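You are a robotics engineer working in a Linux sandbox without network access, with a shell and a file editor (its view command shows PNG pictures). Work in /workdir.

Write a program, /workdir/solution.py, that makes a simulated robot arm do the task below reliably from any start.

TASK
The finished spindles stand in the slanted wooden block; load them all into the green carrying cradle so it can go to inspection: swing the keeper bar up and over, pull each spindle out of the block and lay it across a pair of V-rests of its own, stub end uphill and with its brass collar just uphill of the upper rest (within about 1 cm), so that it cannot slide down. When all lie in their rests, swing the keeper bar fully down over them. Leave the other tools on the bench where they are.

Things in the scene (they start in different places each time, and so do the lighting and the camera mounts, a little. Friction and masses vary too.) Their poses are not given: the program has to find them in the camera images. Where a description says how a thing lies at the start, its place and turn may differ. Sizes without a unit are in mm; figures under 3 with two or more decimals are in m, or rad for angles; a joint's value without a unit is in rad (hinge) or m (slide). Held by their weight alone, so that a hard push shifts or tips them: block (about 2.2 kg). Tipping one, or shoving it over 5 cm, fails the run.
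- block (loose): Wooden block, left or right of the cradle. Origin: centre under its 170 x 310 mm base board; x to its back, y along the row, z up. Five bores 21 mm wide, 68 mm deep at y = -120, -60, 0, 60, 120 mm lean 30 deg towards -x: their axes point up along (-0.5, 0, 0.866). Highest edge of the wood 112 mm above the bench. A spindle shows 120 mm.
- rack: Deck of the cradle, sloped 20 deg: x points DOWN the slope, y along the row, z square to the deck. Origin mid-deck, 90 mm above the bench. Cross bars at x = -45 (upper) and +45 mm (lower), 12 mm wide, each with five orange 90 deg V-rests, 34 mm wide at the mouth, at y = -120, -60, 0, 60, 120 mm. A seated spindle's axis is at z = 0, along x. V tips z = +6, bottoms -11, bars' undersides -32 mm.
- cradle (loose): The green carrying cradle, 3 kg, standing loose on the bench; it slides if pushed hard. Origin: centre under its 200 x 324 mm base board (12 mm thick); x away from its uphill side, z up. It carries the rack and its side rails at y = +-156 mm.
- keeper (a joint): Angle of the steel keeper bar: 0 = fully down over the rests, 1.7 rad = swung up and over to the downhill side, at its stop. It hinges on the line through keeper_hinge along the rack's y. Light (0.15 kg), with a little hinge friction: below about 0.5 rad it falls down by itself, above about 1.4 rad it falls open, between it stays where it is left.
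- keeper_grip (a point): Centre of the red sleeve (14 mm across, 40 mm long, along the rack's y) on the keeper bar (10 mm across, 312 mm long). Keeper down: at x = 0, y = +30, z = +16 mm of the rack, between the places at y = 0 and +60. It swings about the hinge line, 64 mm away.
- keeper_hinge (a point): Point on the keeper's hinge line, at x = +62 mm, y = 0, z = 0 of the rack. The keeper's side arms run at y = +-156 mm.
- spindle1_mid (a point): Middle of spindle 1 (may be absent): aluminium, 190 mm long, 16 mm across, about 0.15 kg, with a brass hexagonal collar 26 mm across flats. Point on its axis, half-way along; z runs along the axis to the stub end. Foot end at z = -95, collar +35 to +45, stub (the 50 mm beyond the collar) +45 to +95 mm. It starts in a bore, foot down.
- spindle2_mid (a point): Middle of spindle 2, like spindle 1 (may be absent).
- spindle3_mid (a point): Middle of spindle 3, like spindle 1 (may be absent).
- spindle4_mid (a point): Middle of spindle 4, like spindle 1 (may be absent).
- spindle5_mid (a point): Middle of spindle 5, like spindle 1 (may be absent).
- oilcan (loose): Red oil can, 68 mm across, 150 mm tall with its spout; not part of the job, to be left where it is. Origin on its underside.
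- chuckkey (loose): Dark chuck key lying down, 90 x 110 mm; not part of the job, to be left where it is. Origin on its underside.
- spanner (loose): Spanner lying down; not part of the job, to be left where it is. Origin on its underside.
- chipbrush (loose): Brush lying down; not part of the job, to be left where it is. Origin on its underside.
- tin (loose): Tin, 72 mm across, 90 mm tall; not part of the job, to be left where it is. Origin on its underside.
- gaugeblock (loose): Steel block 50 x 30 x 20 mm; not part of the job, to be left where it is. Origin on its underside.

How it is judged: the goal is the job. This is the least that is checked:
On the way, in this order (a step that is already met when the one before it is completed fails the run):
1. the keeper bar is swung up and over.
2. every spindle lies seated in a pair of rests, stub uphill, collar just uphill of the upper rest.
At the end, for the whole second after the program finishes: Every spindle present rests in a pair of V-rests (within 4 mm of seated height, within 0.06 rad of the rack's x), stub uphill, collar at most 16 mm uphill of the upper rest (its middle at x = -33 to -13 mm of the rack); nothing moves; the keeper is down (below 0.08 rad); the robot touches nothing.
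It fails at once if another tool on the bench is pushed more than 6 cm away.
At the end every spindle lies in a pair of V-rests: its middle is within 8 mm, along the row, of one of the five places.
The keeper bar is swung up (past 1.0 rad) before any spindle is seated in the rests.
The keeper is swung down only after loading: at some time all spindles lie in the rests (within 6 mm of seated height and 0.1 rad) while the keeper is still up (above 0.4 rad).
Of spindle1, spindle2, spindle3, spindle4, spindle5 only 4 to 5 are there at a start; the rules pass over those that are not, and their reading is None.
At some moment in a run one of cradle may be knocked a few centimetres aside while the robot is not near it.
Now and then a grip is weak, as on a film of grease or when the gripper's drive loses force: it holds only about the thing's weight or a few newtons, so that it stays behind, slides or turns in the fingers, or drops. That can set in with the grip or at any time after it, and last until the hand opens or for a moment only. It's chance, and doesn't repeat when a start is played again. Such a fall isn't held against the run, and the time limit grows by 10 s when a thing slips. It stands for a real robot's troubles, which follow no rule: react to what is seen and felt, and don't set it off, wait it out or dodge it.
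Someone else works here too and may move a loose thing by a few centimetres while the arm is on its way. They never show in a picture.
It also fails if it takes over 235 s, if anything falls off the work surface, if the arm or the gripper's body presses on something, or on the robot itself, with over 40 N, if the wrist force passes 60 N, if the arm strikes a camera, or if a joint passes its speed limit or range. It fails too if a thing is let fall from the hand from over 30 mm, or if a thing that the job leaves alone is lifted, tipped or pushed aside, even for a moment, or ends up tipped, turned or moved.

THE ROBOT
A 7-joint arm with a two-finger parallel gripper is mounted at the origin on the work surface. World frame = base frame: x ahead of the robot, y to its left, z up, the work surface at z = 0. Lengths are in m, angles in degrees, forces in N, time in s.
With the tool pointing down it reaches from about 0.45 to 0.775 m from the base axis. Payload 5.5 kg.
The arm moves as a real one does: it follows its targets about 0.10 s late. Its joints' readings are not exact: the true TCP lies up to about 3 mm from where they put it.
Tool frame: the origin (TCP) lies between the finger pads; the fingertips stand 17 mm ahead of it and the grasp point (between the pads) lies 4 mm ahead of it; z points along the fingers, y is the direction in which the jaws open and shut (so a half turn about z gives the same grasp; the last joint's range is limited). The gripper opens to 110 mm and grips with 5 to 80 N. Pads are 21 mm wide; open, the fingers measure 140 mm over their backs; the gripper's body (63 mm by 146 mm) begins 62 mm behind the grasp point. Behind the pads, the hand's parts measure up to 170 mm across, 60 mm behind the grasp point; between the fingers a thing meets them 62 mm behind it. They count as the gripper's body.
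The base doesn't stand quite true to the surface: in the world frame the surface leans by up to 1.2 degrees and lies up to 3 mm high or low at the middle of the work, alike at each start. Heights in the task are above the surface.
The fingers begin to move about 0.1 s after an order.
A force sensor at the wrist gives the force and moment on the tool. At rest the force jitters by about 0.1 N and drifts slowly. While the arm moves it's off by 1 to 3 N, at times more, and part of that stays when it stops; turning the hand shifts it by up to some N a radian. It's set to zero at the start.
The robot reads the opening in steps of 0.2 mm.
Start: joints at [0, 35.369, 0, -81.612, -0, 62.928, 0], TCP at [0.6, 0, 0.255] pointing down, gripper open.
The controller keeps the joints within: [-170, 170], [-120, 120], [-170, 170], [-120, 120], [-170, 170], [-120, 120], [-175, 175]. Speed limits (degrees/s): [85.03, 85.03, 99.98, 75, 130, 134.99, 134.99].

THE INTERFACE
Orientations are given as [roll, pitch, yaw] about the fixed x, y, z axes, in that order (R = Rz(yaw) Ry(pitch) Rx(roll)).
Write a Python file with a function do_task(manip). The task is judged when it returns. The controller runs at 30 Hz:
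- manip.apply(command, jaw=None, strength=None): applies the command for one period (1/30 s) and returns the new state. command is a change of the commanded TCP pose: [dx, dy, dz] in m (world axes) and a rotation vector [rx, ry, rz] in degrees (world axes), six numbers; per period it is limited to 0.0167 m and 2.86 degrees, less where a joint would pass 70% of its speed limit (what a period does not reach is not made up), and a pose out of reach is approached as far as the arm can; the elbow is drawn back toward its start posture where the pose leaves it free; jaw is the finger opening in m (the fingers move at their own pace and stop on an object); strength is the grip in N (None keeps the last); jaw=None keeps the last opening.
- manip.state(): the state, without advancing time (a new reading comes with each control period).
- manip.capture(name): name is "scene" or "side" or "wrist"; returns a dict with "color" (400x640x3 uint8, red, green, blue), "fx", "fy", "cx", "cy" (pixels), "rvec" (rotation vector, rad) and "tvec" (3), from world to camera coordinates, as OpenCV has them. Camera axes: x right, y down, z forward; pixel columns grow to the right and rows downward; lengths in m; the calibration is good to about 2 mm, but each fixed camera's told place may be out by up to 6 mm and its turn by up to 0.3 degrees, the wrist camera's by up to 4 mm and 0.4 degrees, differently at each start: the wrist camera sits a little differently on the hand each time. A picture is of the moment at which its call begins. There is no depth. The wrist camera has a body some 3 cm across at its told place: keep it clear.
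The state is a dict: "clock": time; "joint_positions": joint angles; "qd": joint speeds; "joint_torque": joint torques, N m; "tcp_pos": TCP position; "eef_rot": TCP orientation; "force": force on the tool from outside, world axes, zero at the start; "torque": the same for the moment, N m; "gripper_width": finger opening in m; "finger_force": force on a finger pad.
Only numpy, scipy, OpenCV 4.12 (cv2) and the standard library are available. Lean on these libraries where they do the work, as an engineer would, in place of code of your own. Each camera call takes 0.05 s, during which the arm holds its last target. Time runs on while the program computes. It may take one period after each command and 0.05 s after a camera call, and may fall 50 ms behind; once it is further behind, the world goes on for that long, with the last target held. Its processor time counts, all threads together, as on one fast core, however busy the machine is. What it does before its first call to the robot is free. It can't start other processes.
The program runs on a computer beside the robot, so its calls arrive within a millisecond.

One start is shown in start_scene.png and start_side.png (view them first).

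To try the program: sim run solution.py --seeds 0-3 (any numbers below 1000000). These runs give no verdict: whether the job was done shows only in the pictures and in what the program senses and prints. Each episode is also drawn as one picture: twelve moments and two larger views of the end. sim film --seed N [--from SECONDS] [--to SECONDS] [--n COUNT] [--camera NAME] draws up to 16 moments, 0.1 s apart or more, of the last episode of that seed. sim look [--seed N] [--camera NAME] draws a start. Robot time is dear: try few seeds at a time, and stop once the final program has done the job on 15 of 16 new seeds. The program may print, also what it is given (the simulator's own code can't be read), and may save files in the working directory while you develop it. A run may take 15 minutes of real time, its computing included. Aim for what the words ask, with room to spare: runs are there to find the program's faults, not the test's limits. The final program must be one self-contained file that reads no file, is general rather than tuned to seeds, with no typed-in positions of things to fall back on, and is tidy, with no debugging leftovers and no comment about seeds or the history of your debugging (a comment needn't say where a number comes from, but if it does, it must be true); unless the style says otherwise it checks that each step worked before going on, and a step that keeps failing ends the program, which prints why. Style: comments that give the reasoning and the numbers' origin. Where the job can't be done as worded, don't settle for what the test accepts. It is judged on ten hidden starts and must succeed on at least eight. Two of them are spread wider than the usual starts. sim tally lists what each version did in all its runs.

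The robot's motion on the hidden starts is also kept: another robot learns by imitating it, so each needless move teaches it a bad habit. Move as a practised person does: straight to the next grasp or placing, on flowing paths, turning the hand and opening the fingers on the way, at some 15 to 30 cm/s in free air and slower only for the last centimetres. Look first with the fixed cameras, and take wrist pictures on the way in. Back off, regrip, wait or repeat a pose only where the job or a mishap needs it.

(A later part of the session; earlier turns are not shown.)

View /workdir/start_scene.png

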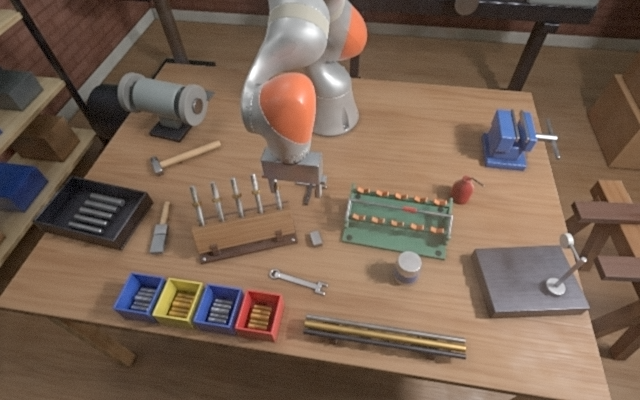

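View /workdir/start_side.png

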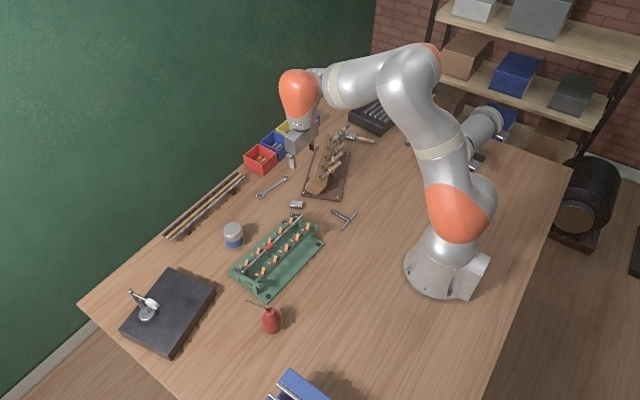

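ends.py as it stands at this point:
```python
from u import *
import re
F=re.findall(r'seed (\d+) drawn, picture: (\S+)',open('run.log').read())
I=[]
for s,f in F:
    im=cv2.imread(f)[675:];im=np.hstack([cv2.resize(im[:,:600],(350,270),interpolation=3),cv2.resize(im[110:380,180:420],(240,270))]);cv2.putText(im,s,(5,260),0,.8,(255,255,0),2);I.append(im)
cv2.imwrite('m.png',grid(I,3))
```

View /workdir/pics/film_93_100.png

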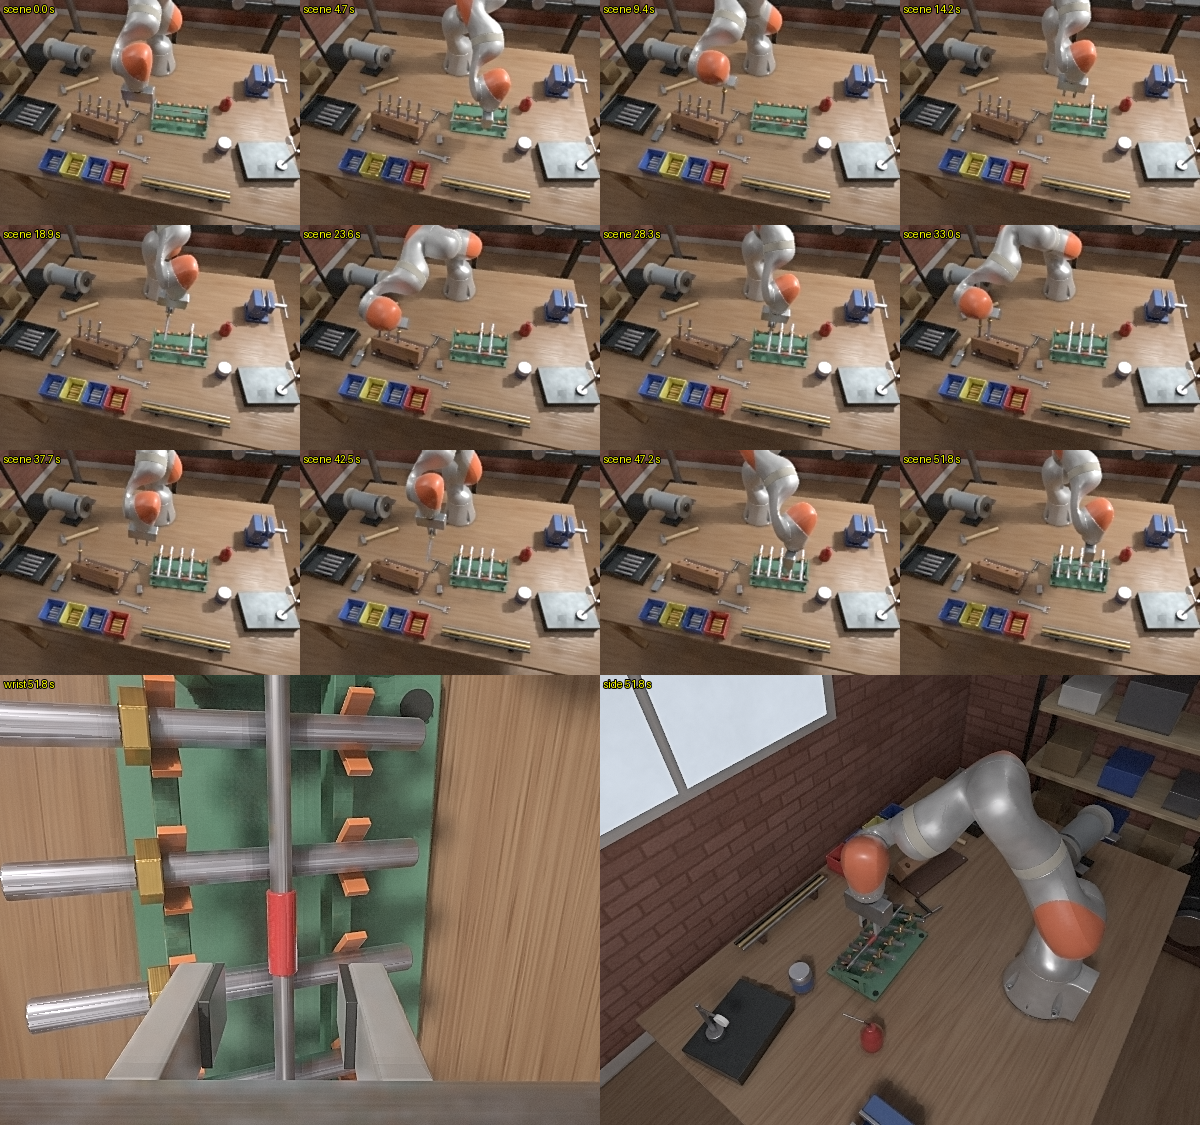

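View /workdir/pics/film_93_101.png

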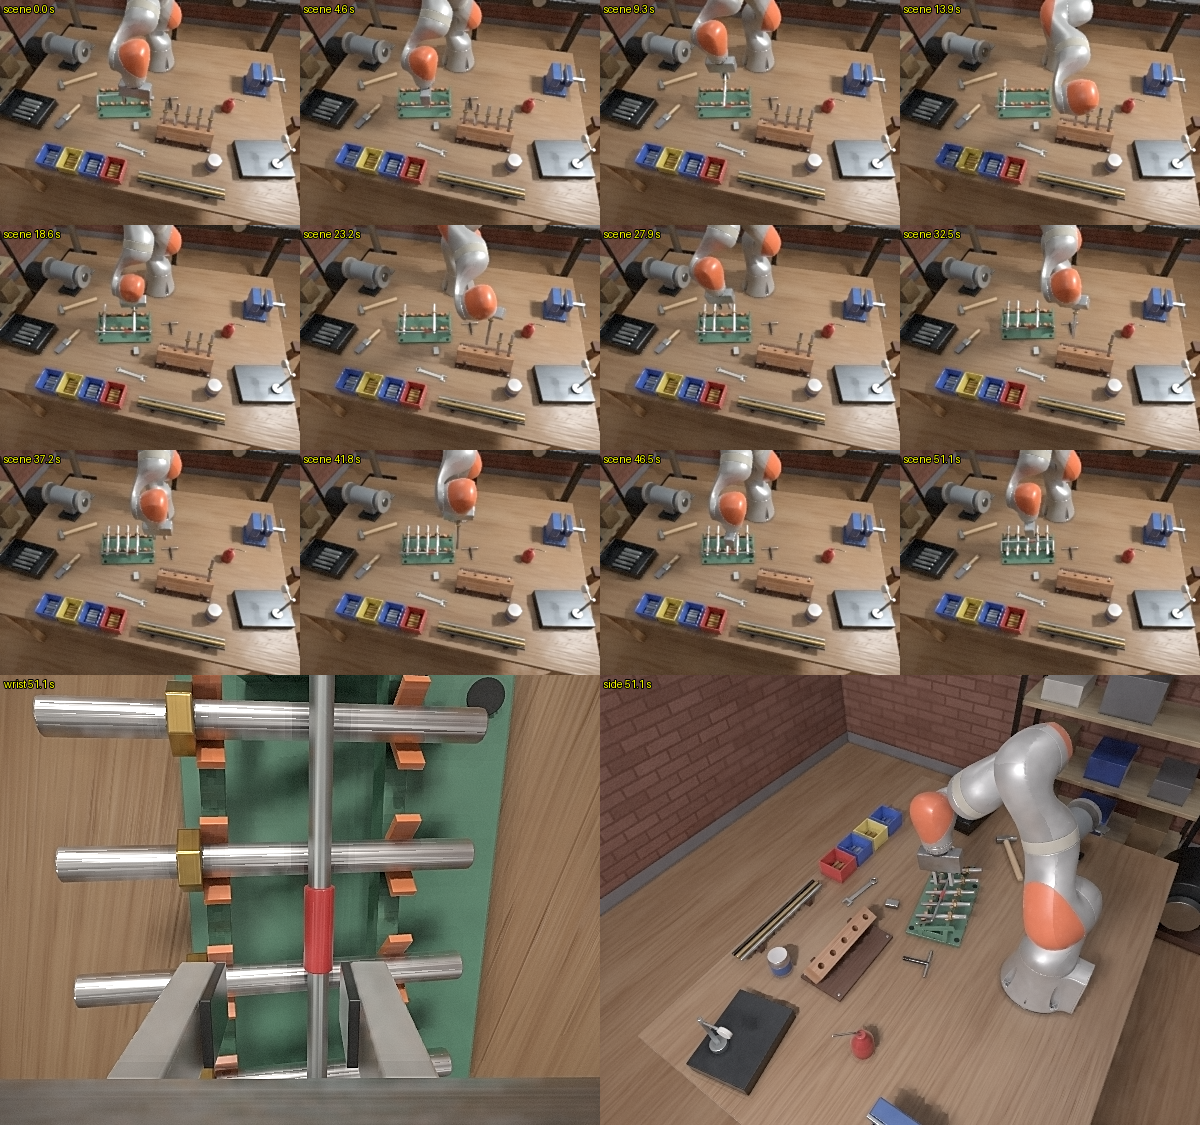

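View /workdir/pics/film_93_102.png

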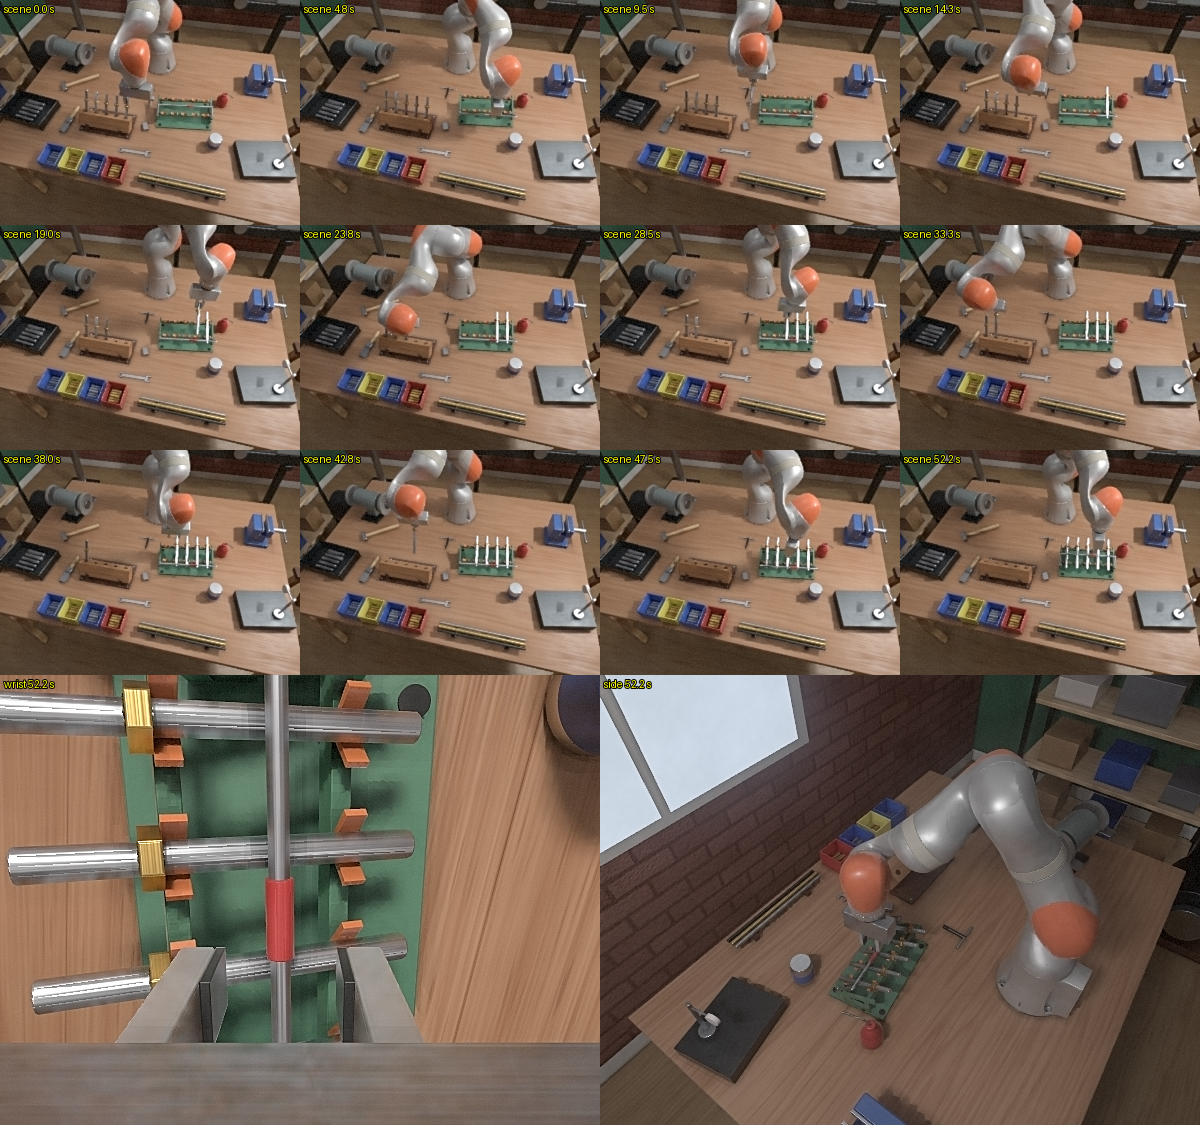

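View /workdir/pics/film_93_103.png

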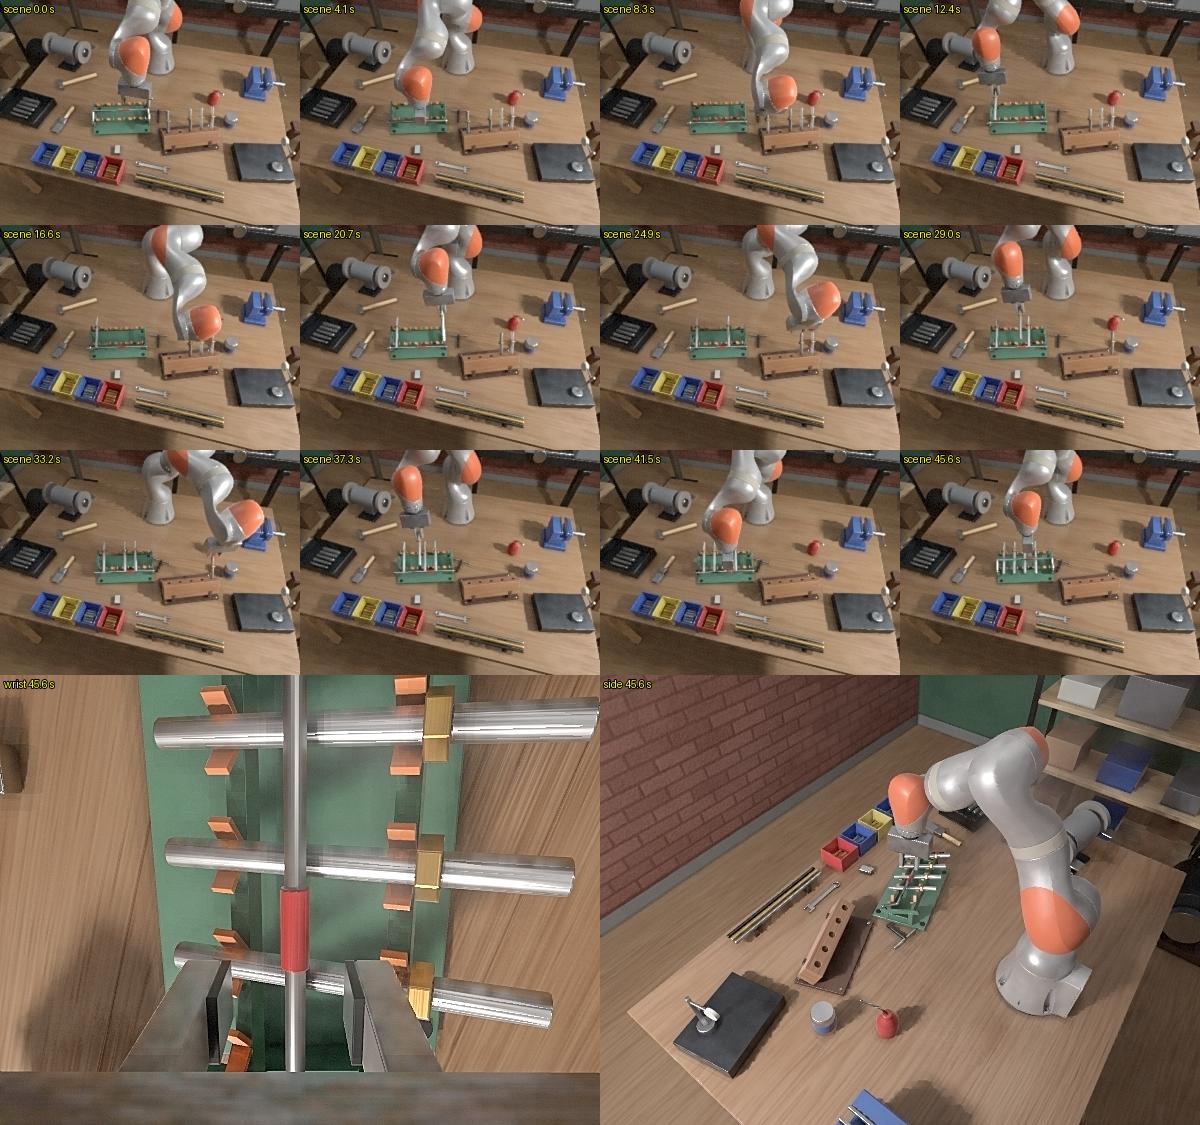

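```bash
cd /workdir && grep -n "upsets" all.log | tail -24 | sed 's/.*upsets/upsets/' | cut -c1-220; grep -n "slipped" all.log | tail -20; sim film --seed 103 --from 30.4 --to 32.2 --n 4 --camera side; sim film --seed 102 --from 0 --to 52 --n 4 --camera side;  sim film --seed 100 --from 15.8 --to 17.6 --n 4 --camera side
```

```text
upsets: ['cradle was moved 25 mm at 1.2 s', 'cradle knocked at 32.6 s']
upsets: ['cradle was moved 16 mm at 1.9 s', 'cradle knocked at 22.9 s']
upsets: ['cradle was moved 22 mm at 1.6 s', 'cradle knocked at 38.5 s']
upsets: ['cradle knocked at 25.3 s']
upsets: ['cradle knocked at 9.4 s']
upsets: ['cradle was moved 32 mm at 1.0 s', 'cradle knocked at 47.6 s']
upsets: ['cradle knocked at 18.0 s']
upsets: ['cradle knocked at 46.2 s']
upsets: ['cradle knocked at 25.3 s']
upsets: ['cradle knocked at 9.4 s']
upsets: ['cradle was moved 32 mm at 1.0 s', 'cradle knocked at 47.6 s']
upsets: ['cradle knocked at 26.5 s']
upsets: ['cradle was moved 20 mm at 0.9 s']
upsets: ['cradle knocked at 18.0 s']
upsets: ['cradle was moved 35 mm at 1.6 s', 'cradle knocked at 18.8 s']
upsets: ['cradle knocked at 7.3 s']
upsets: ['cradle was moved 26 mm at 0.8 s']
upsets: ['cradle knocked at 30.3 s']
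upsets: ['cradle was moved 27 mm at 0.8 s', 'cradle knocked at 30.5 s']
upsets: ['cradle was moved 35 mm at 1.3 s', 'cradle knocked at 37.4 s']
upsets: ['cradle knocked at 14.0 s']
upsets: ['cradle was moved 32 mm at 0.9 s']
upsets: ['cradle knocked at 39.8 s']
upsets: ['cradle knocked at 43.5 s']
1767:    The spindle slipped on the way.
1818:    The spindle slipped or stuck while being drawn.
1821:    The spindle slipped on the way.
1842:    The spindle slipped on the way.
1880:    The spindle slipped or stuck while being drawn.
1900:    The spindle slipped on the way.
1913:    The spindle slipped on the way.
2009:    The spindle slipped on the way.
2017:    The spindle slipped on the way.
2098:    The spindle slipped or stuck while being drawn.
2235:    The spindle slipped on the way.
2257:    The spindle slipped or stuck while being drawn.
2266:    The spindle slipped on the way.
2325:    The spindle slipped on the way.
2365:    The spindle slipped on the way.
2379:    The spindle slipped on the way.
2411:    The spindle slipped on the way.
2425:    The spindle slipped on the way.
2458:    The spindle slipped on the way.
2476:    The spindle slipped on the way.
picture: /workdir/pics/part_0_103.png
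picture: /workdir/pics/part_1_102.png
picture: /workdir/pics/part_2_100.png
```

View /workdir/pics/part_0_103.png

```bash
cd /workdir && sed -n '2000,2022p;2095,2102p;2255,2270p' all.log | cut -c1-200; python3 -c "
import cv2
print(cv2.imread('pics/part_0_103.png').shape)"
```

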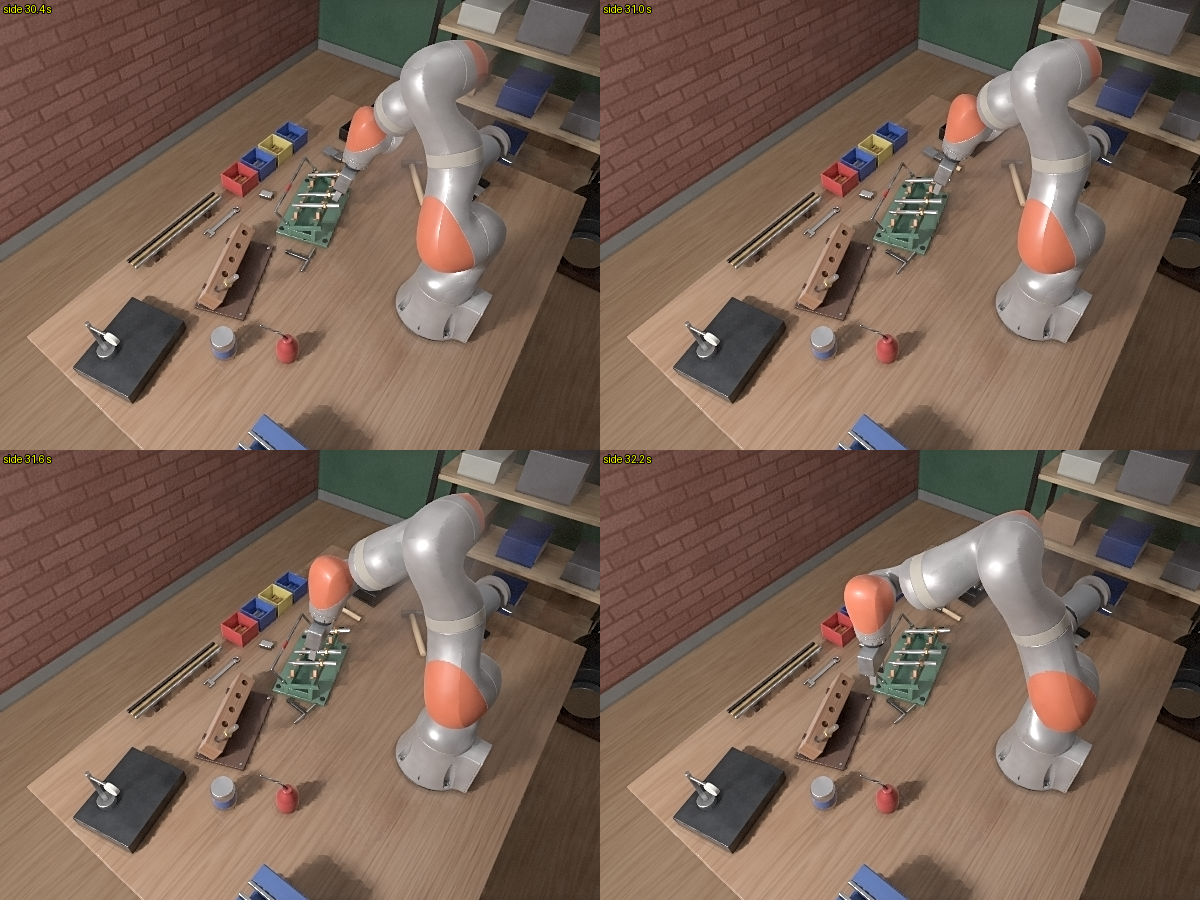

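```text
seed 17: ran (42.75 s, 0.7 s of it while the program computed)
  peaks (forces smoothed over 0.04 s; joint_speed as a share of its limit): {'wrist_N': 6.9, 'joint_speed': 0.58}; upsets: ['cradle knocked at 18.0 s']
  printed:
    4.6 keeper 1.7 0
    4.7 bores [0.49 0.04 0.53 0.51 0.5 ]
    4.7 bore 4 65.0 0.0
    11.8 lay 4 [65.  0.  0.] 1 [-2.9   0.14 -0.08]
    11.9   seated [ 1.08  0.   -4.35] [-0.29 -0.01 -0.  ] 0.74
    11.9 bore 3 65.0 0.0
    The spindle slipped on the way.
    17.0 slip 15.25 15.55 [ 0.04 -0.12 -0.23]
    17.4   MEASURED 71.41 59.29 43.08 0.67 45.0
    18.4   CRADLE-SEARCH 0.13 0.59 0.59
    18.4   cradle [-21.04 -28.88  -0.11] [-0.15 -0.57 18.3 ] 0.59
    20.3 lay 3 [64.29  8.    5.  ] 1 [-0.04  0.27 -0.28]
    20.4   seated [-1.77  0.12 -5.1 ] [-0.13 -0.12 -0.  ] 0.68
    20.4 bore 2 75.0 -8.0
    The spindle slipped on the way.
    24.6 slip 20.31 15.55 [-0.34 -1.64  0.77]
    25.0   MEASURED 71.53 66.47 62.71 0.65 44.95
    28.7 lay 2 [76.47  0.   10.  ] 1 [ 0.89  0.12 -0.23]
    28.8   seated [-0.59  0.28 -4.23] [ 0.05 -0.35  0.  ] 0.67
    28.8 bore 0 75.0 -8.0
    4.3 bore 0 55.0 0.0
    5.3   spindle [-3.39 -0.85  4.31] 0.53
    5.8   spindle [-0.21  1.14 -2.24] 0.61
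    The spindle slipped or stuck while being drawn.
    7.1   MEASURED 74.14 54.69 55.95 0.6 8.13
    7.1 drawn -0.64
    12.5 lay 0 [55.  0.  0.] 1 [ 0.2  -0.13  0.02]
    12.6   seated [-0.63 -0.48 -5.22] [-0.26  0.15  0.  ] 0.63
    4.8 bore 4 75.0 -8.0
    6.1   spindle [-2.78 -3.66  3.57] 0.46
    The spindle slipped or stuck while being drawn.
    7.7   MEASURED 73.28 75.22 55.62 0.75 3.62
    7.7 drawn 0.14
    10.8   CRADLE-SEARCH 0.38 0.4 0.4
    10.8   cradle [ 0.    2.23 -1.63] [ -0.13  -0.18 -10.38] 0.4
    12.3 lay 1 [75.  8.  0.] 1 [ 0.65 -0.16  0.11]
    12.3   seated [-0.97 -1.28 -1.11] [-0.33 -0.01 -0.  ] 0.73
    12.3 bore 3 70.0 0.0
    13.8   spindle [-1.67 -0.56 -0.56] 0.62
    The spindle slipped on the way.
    16.2 slip 18.09 15.55 [-0.3  -1.62 -0.57]
    16.6   MEASURED 72.17 60.32 63.05 0.7 45.0
    18.4   CRADLE-SEARCH 0.17 0.53 0.53
    18.4   cradle [ 41.71 -16.15  -0.27] [ -0.24  -0.82 -10.3 ] 0.53
(900, 1200, 3)
```

```bash
cd /workdir && sim film --seed 103 --from 6.0 --to 10.5 --n 16 --camera wrist; sim run solution.py --seeds 104-109 | tee run.log; cat run.log >> final.log; sim tally | tail -1; sed -i 's/im\[110:380,180:420\]/im[110:380,780:1020]/' ends.py; python3 ends.py; ls -t pics | grep part | head -1
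```

View /workdir/pics/part_1_102.png

```text
picture: /workdir/pics/part_3_103.png
seed 104: ran (52.25 s, 0.25 s of it while the program computed)
  peaks (forces smoothed over 0.04 s; joint_speed as a share of its limit): {'wrist_N': 7.16, 'joint_speed': 0.58}; upsets: ['cradle knocked at 24.9 s']
  printed:
    Loaded 5 spindles and closed the keeper.
seed 105: ran (45.14 s, 0.26 s of it while the program computed)
  peaks (forces smoothed over 0.04 s; joint_speed as a share of its limit): {'wrist_N': 7.71, 'joint_speed': 0.58}; upsets: ['cradle was moved 29 mm at 1.7 s', 'cradle knocked at 40.1 s']
  printed:
    Loaded 4 spindles and closed the keeper.
seed 106: ran (43.73 s, 0.26 s of it while the program computed)
  peaks (forces smoothed over 0.04 s; joint_speed as a share of its limit): {'wrist_N': 4.77, 'joint_speed': 0.58}
  printed:
    The spindle slipped or stuck while being drawn.
    Loaded 4 spindles and closed the keeper.
seed 107: ran (51.58 s, 0.27 s of it while the program computed)
  peaks (forces smoothed over 0.04 s; joint_speed as a share of its limit): {'wrist_N': 5.98, 'joint_speed': 0.58}; upsets: ['cradle knocked at 15.8 s']
  printed:
    The spindle slipped or stuck while being drawn.
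    The spindle slipped or stuck while being drawn.
    Loaded 5 spindles and closed the keeper.
seed 108: ran (41.81 s, 0.23 s of it while the program computed)
  peaks (forces smoothed over 0.04 s; joint_speed as a share of its limit): {'wrist_N': 5.45, 'joint_speed': 0.55}; upsets: ['cradle was moved 27 mm at 1.0 s', 'cradle knocked at 29.6 s']
  printed:
    Loaded 4 spindles and closed the keeper.
seed 109: ran (49.75 s, 0.23 s of it while the program computed)
  peaks (forces smoothed over 0.04 s; joint_speed as a share of its limit): {'wrist_N': 6.68, 'joint_speed': 0.58}
  printed:
    Loaded 5 spindles and closed the keeper.
seed 104 drawn, picture: /workdir/pics/film_99_104.png
seed 105 drawn, picture: /workdir/pics/film_99_105.png
seed 106 drawn, picture: /workdir/pics/film_99_106.png
seed 107 drawn, picture: /workdir/pics/film_99_107.png
seed 108 drawn, picture: /workdir/pics/film_99_108.png
seed 109 drawn, picture: /workdir/pics/film_99_109.png
6 run
version 6, solution.py as it stands: 10 runs, on seeds 100-109; peak wrist force 12 N, highest fall 4 mm, largest shift of a thing to be left alone 6 mm
part_3_103.png
```

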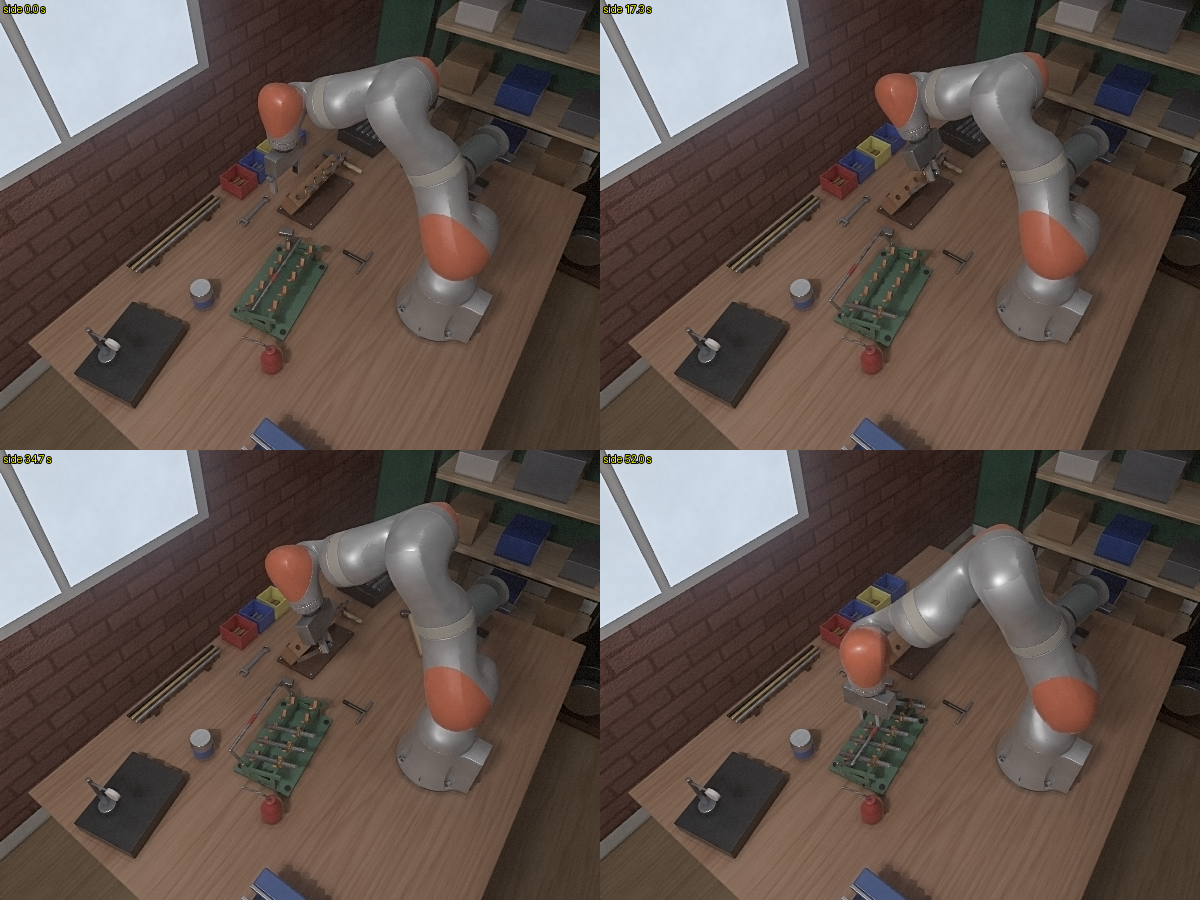

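View /workdir/pics/part_3_103.png

View /workdir/m.png

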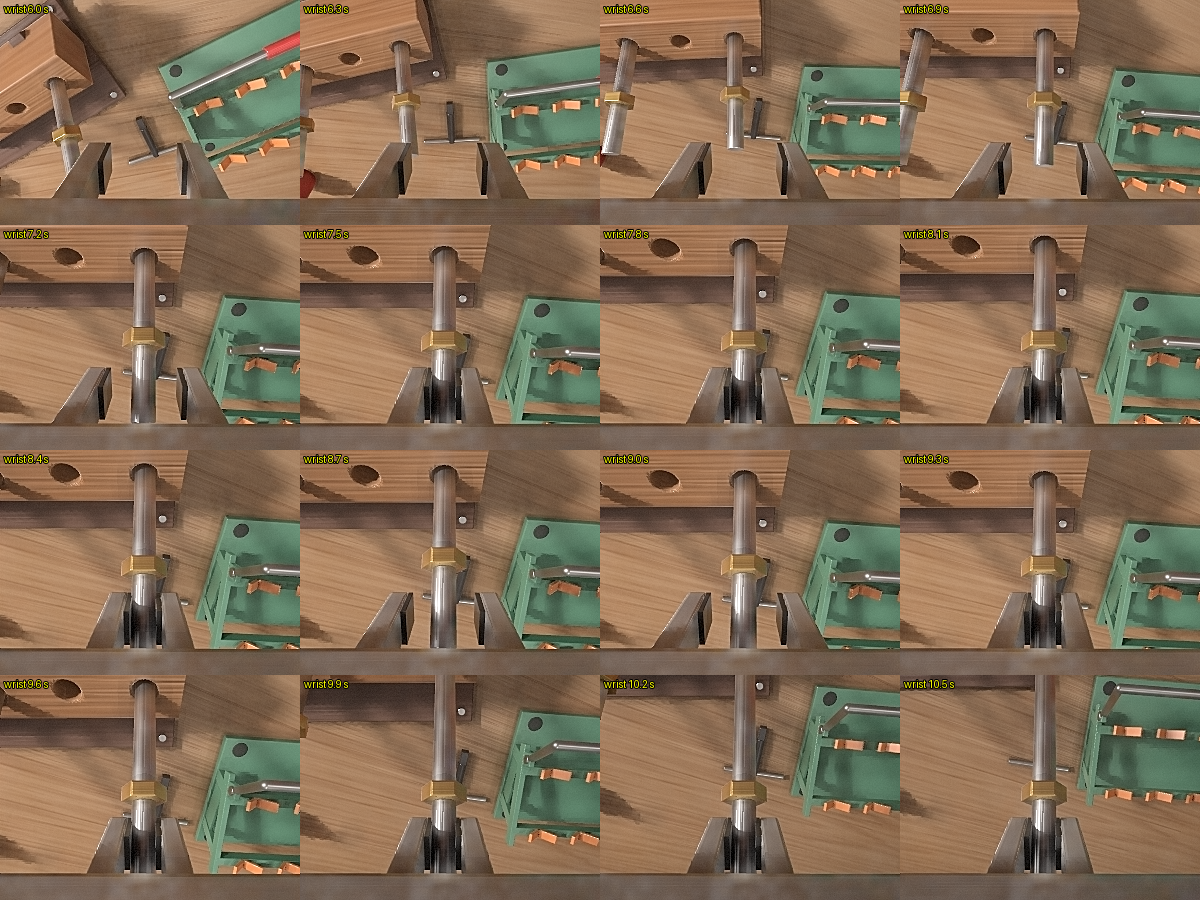

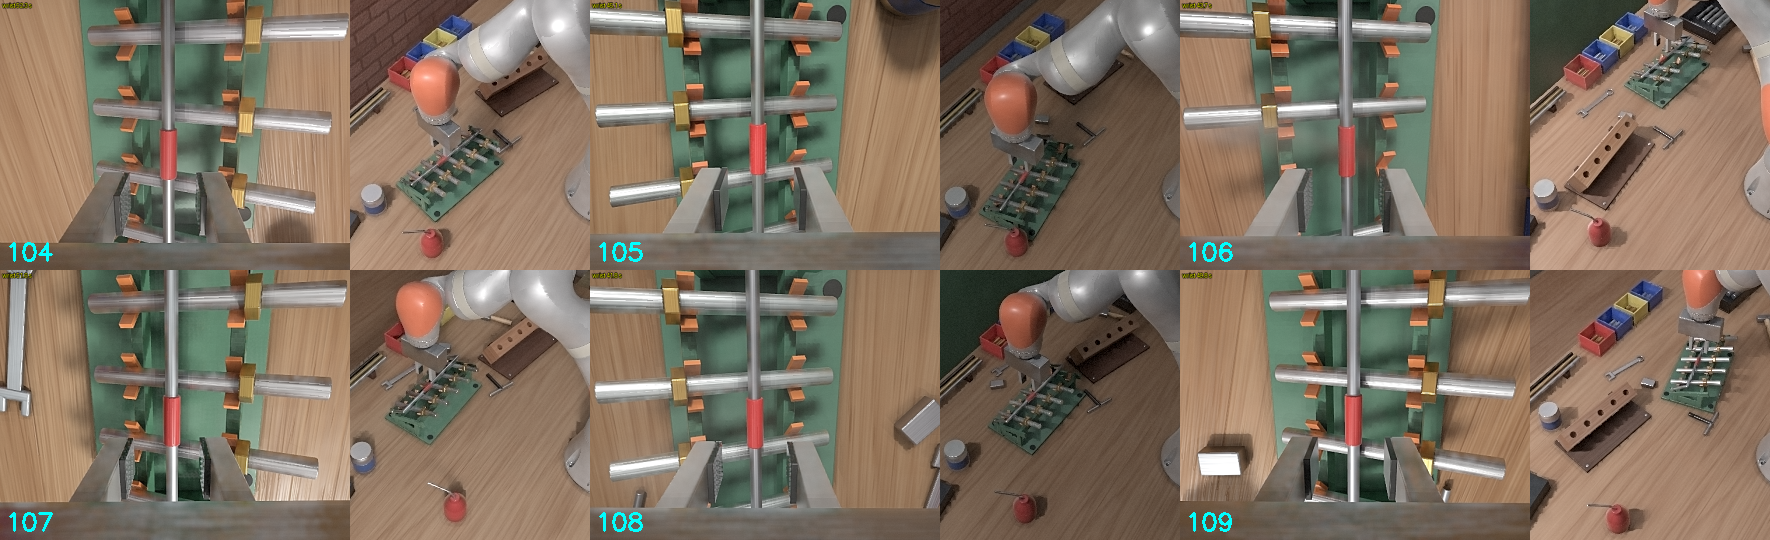

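```bash
cd /workdir && sim run solution.py --seeds 110-115 | tee run.log; cat run.log >> final.log; sim tally | tail -1; python3 ends.py; python3 - <<'E'
import re,cv2,numpy as np
F=re.findall(r'seed (\d+) drawn, picture: (\S+)',open('/workdir/final.log').read())
T=[]
for s,f in F:
    im=cv2.imread(f)
    a=im[75:175,45:255];b=im[525:625,945:1155]
    t=cv2.resize(np.vstack([a,b]),None,fx=2,fy=2,interpolation=cv2.INTER_CUBIC);cv2.putText(t,s,(5,25),0,.8,(255,255,0),2);T.append(t)
cv2.imwrite('/workdir/m2.png',np.vstack([np.hstack(T[i:i+4]) for i in range(0,16,4)]))
E
```

```text
seed 110: ran (47.49 s, 0.24 s of it while the program computed)
  peaks (forces smoothed over 0.04 s; joint_speed as a share of its limit): {'wrist_N': 4.99, 'joint_speed': 0.58}; upsets: ['cradle knocked at 34.2 s']
  printed:
    Loaded 5 spindles and closed the keeper.
seed 111: ran (49.45 s, 0.23 s of it while the program computed)
  peaks (forces smoothed over 0.04 s; joint_speed as a share of its limit): {'wrist_N': 5.65, 'joint_speed': 0.58}; upsets: ['cradle knocked at 20.4 s']
  printed:
    Loaded 5 spindles and closed the keeper.
seed 112: ran (42.43 s, 0.24 s of it while the program computed)
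  peaks (forces smoothed over 0.04 s; joint_speed as a share of its limit): {'wrist_N': 7.19, 'joint_speed': 0.58}; upsets: ['cradle knocked at 28.0 s']
  printed:
    Loaded 4 spindles and closed the keeper.
seed 113: ran (40.7 s, 0.2 s of it while the program computed)
  peaks (forces smoothed over 0.04 s; joint_speed as a share of its limit): {'wrist_N': 7.47, 'joint_speed': 0.53}
  printed:
    The spindle slipped on the way.
    Loaded 4 spindles and closed the keeper.
seed 114: ran (48.53 s, 0.18 s of it while the program computed)
  peaks (forces smoothed over 0.04 s; joint_speed as a share of its limit): {'wrist_N': 6.23, 'joint_speed': 0.58}; upsets: ['cradle knocked at 43.7 s']
  printed:
    Loaded 5 spindles and closed the keeper.
seed 115: ran (47.53 s, 0.21 s of it while the program computed)
  peaks (forces smoothed over 0.04 s; joint_speed as a share of its limit): {'wrist_N': 7.0, 'joint_speed': 0.58}; upsets: ['cradle knocked at 7.6 s']
  printed:
    Loaded 5 spindles and closed the keeper.
seed 110 drawn, picture: /workdir/pics/film_105_110.png
seed 111 drawn, picture: /workdir/pics/film_105_111.png
seed 112 drawn, picture: /workdir/pics/film_105_112.png
seed 113 drawn, picture: /workdir/pics/film_105_113.png
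seed 114 drawn, picture: /workdir/pics/film_105_114.png
seed 115 drawn, picture: /workdir/pics/film_105_115.png
6 run
version 6, solution.py as it stands: 16 runs, on seeds 100-115; peak wrist force 12 N, highest fall 4 mm, largest shift of a thing to be left alone 14 mm
```

View /workdir/m.png

View /workdir/m2.png

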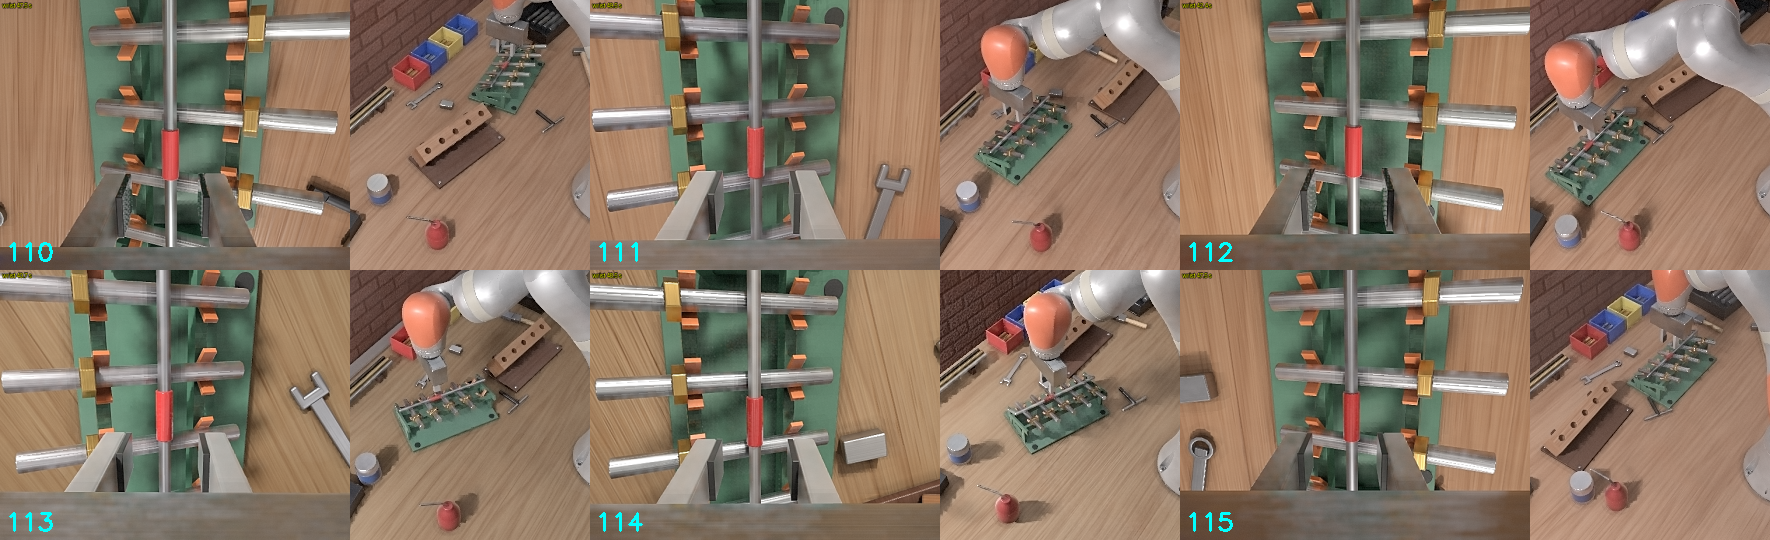

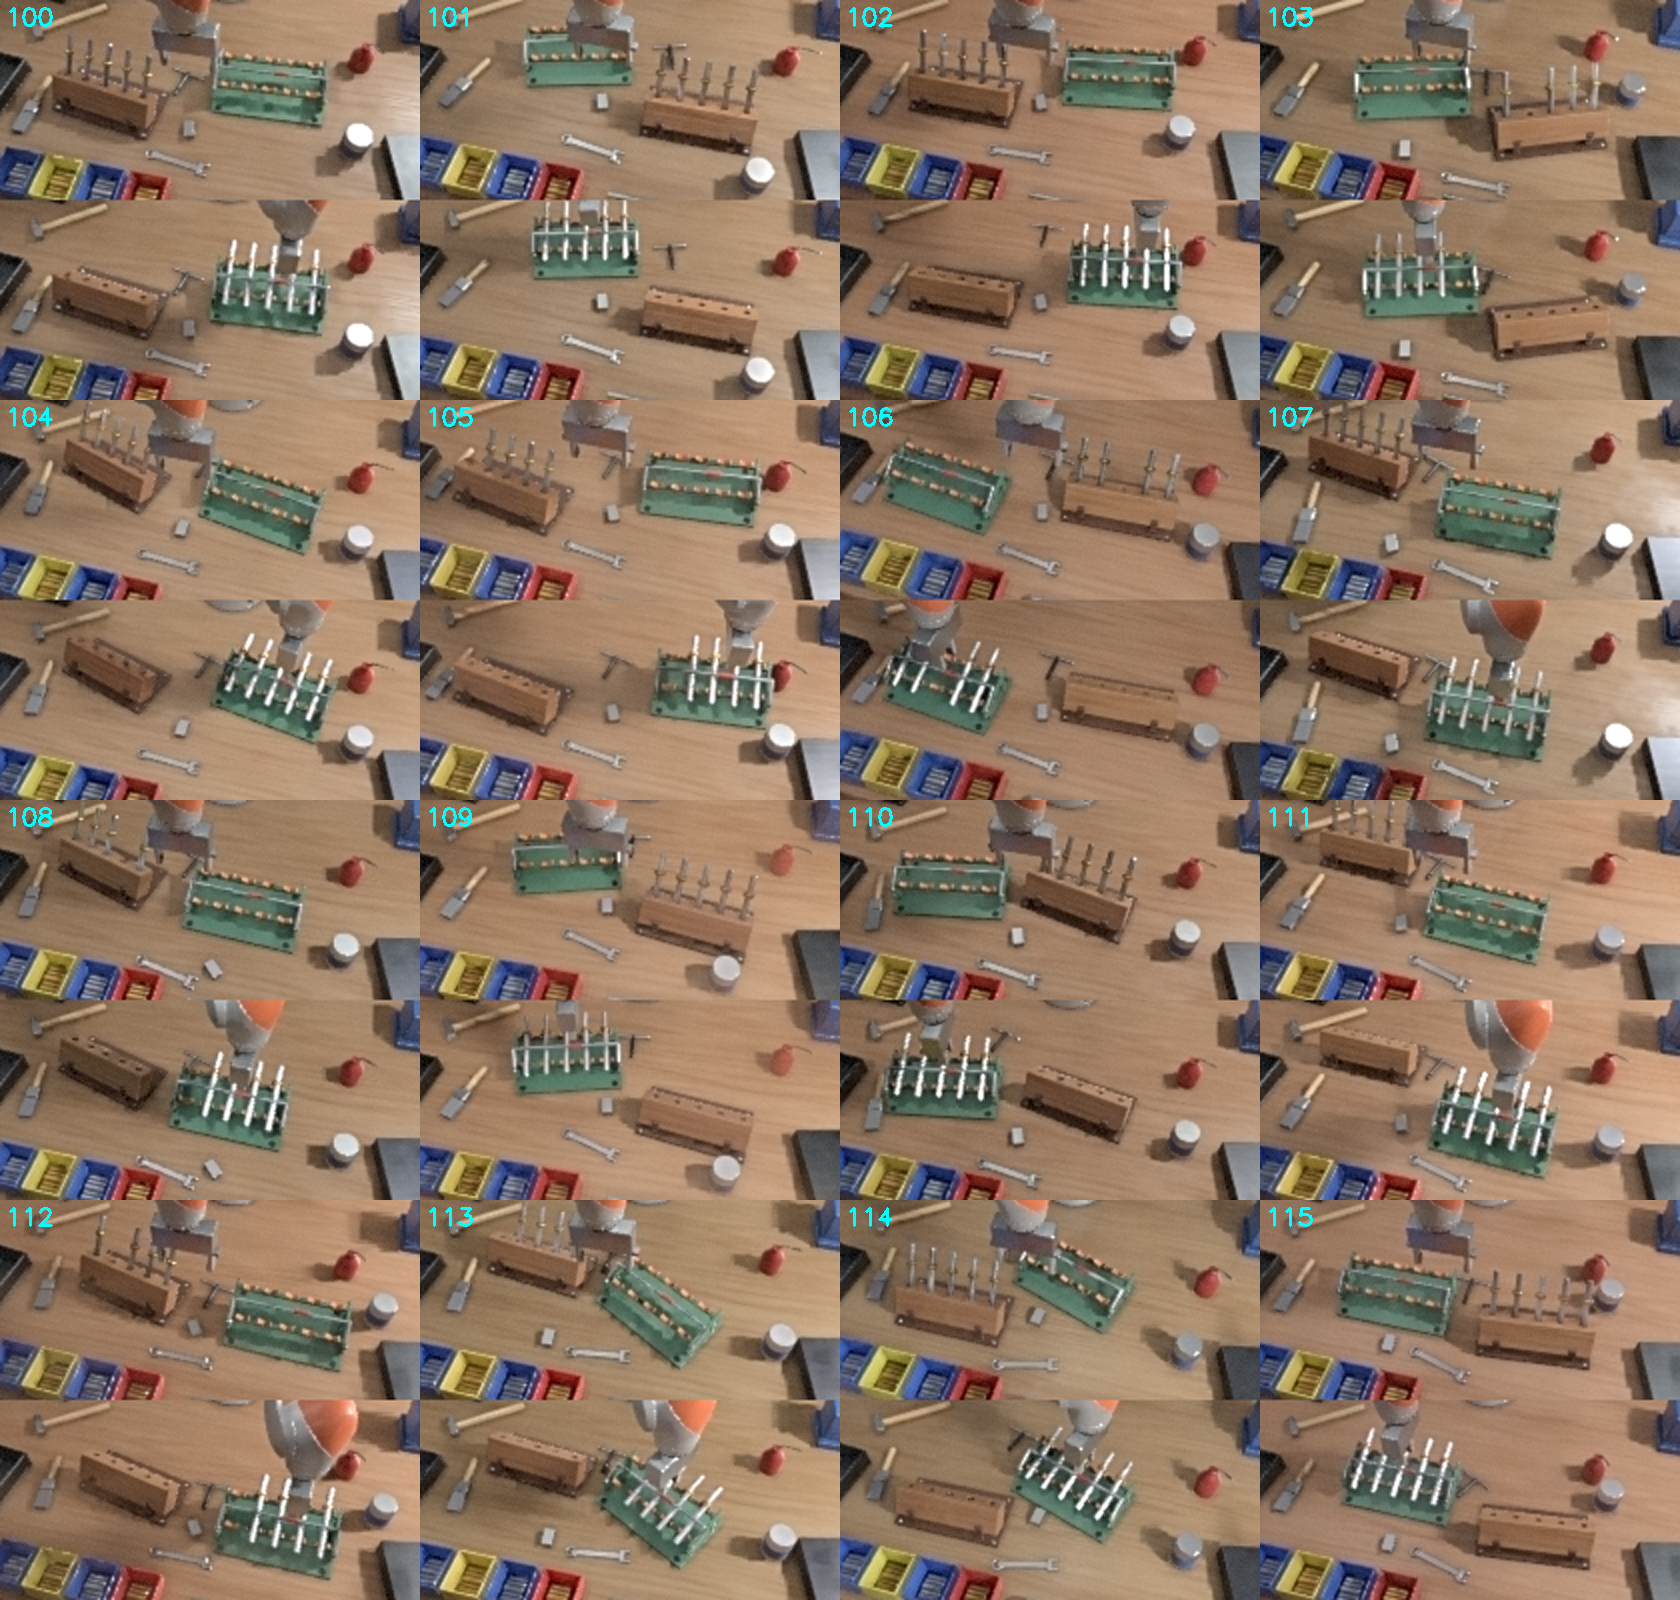

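```bash
cd /workdir && a=$(sim film --seed 112 --from 27.7 --to 28.9 --n 4 --camera side | cut -d' ' -f2); b=$(sim film --seed 115 --from 7.3 --to 8.5 --n 4 --camera side| cut -d' ' -f2); python3 - $a $b <<'E'
import cv2,sys,numpy as np
R=[]
for f in sys.argv[1:]:
    im=cv2.imread(f)
    R.append(np.hstack([cv2.resize(im[y+130:y+340,x+220:x+410],None,fx=2.2,fy=2.2,interpolation=2) for y in (0,450) for x in (0,600)]))
cv2.imwrite('m.png',np.vstack(R))
E
grep -n -i "seed\|say(\|open(\|debug\|pickle" solution.py; grep -c knocked final.log; grep -c "was moved" final.log; grep -c slipped final.log
```

View /workdir/m.png

```text
13
4
7
```

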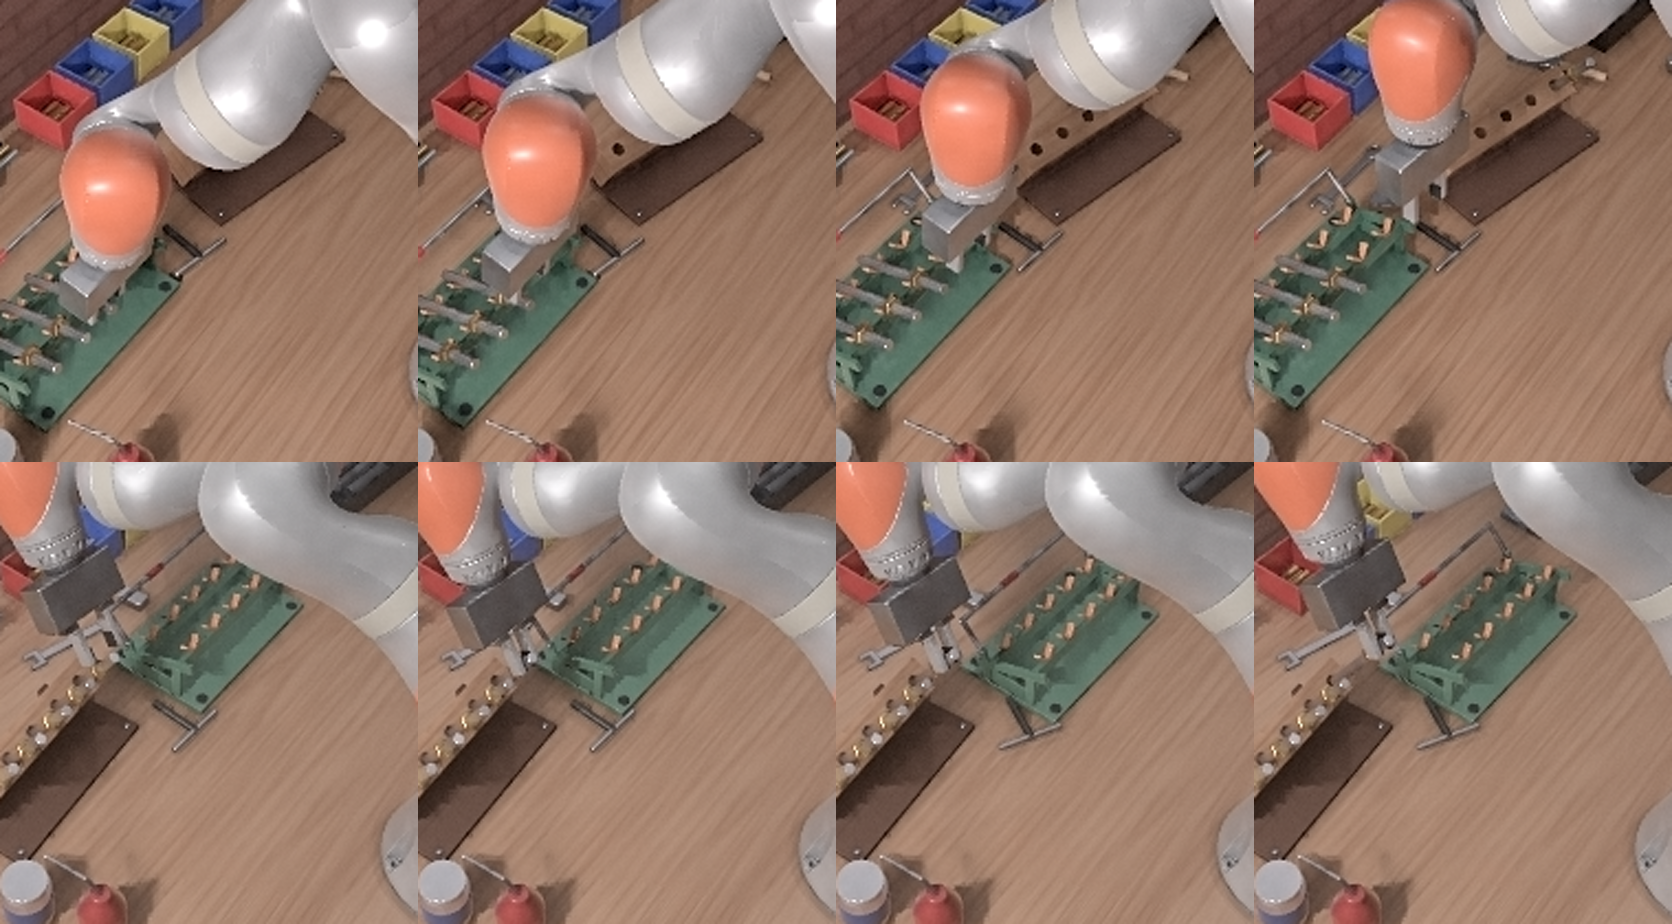

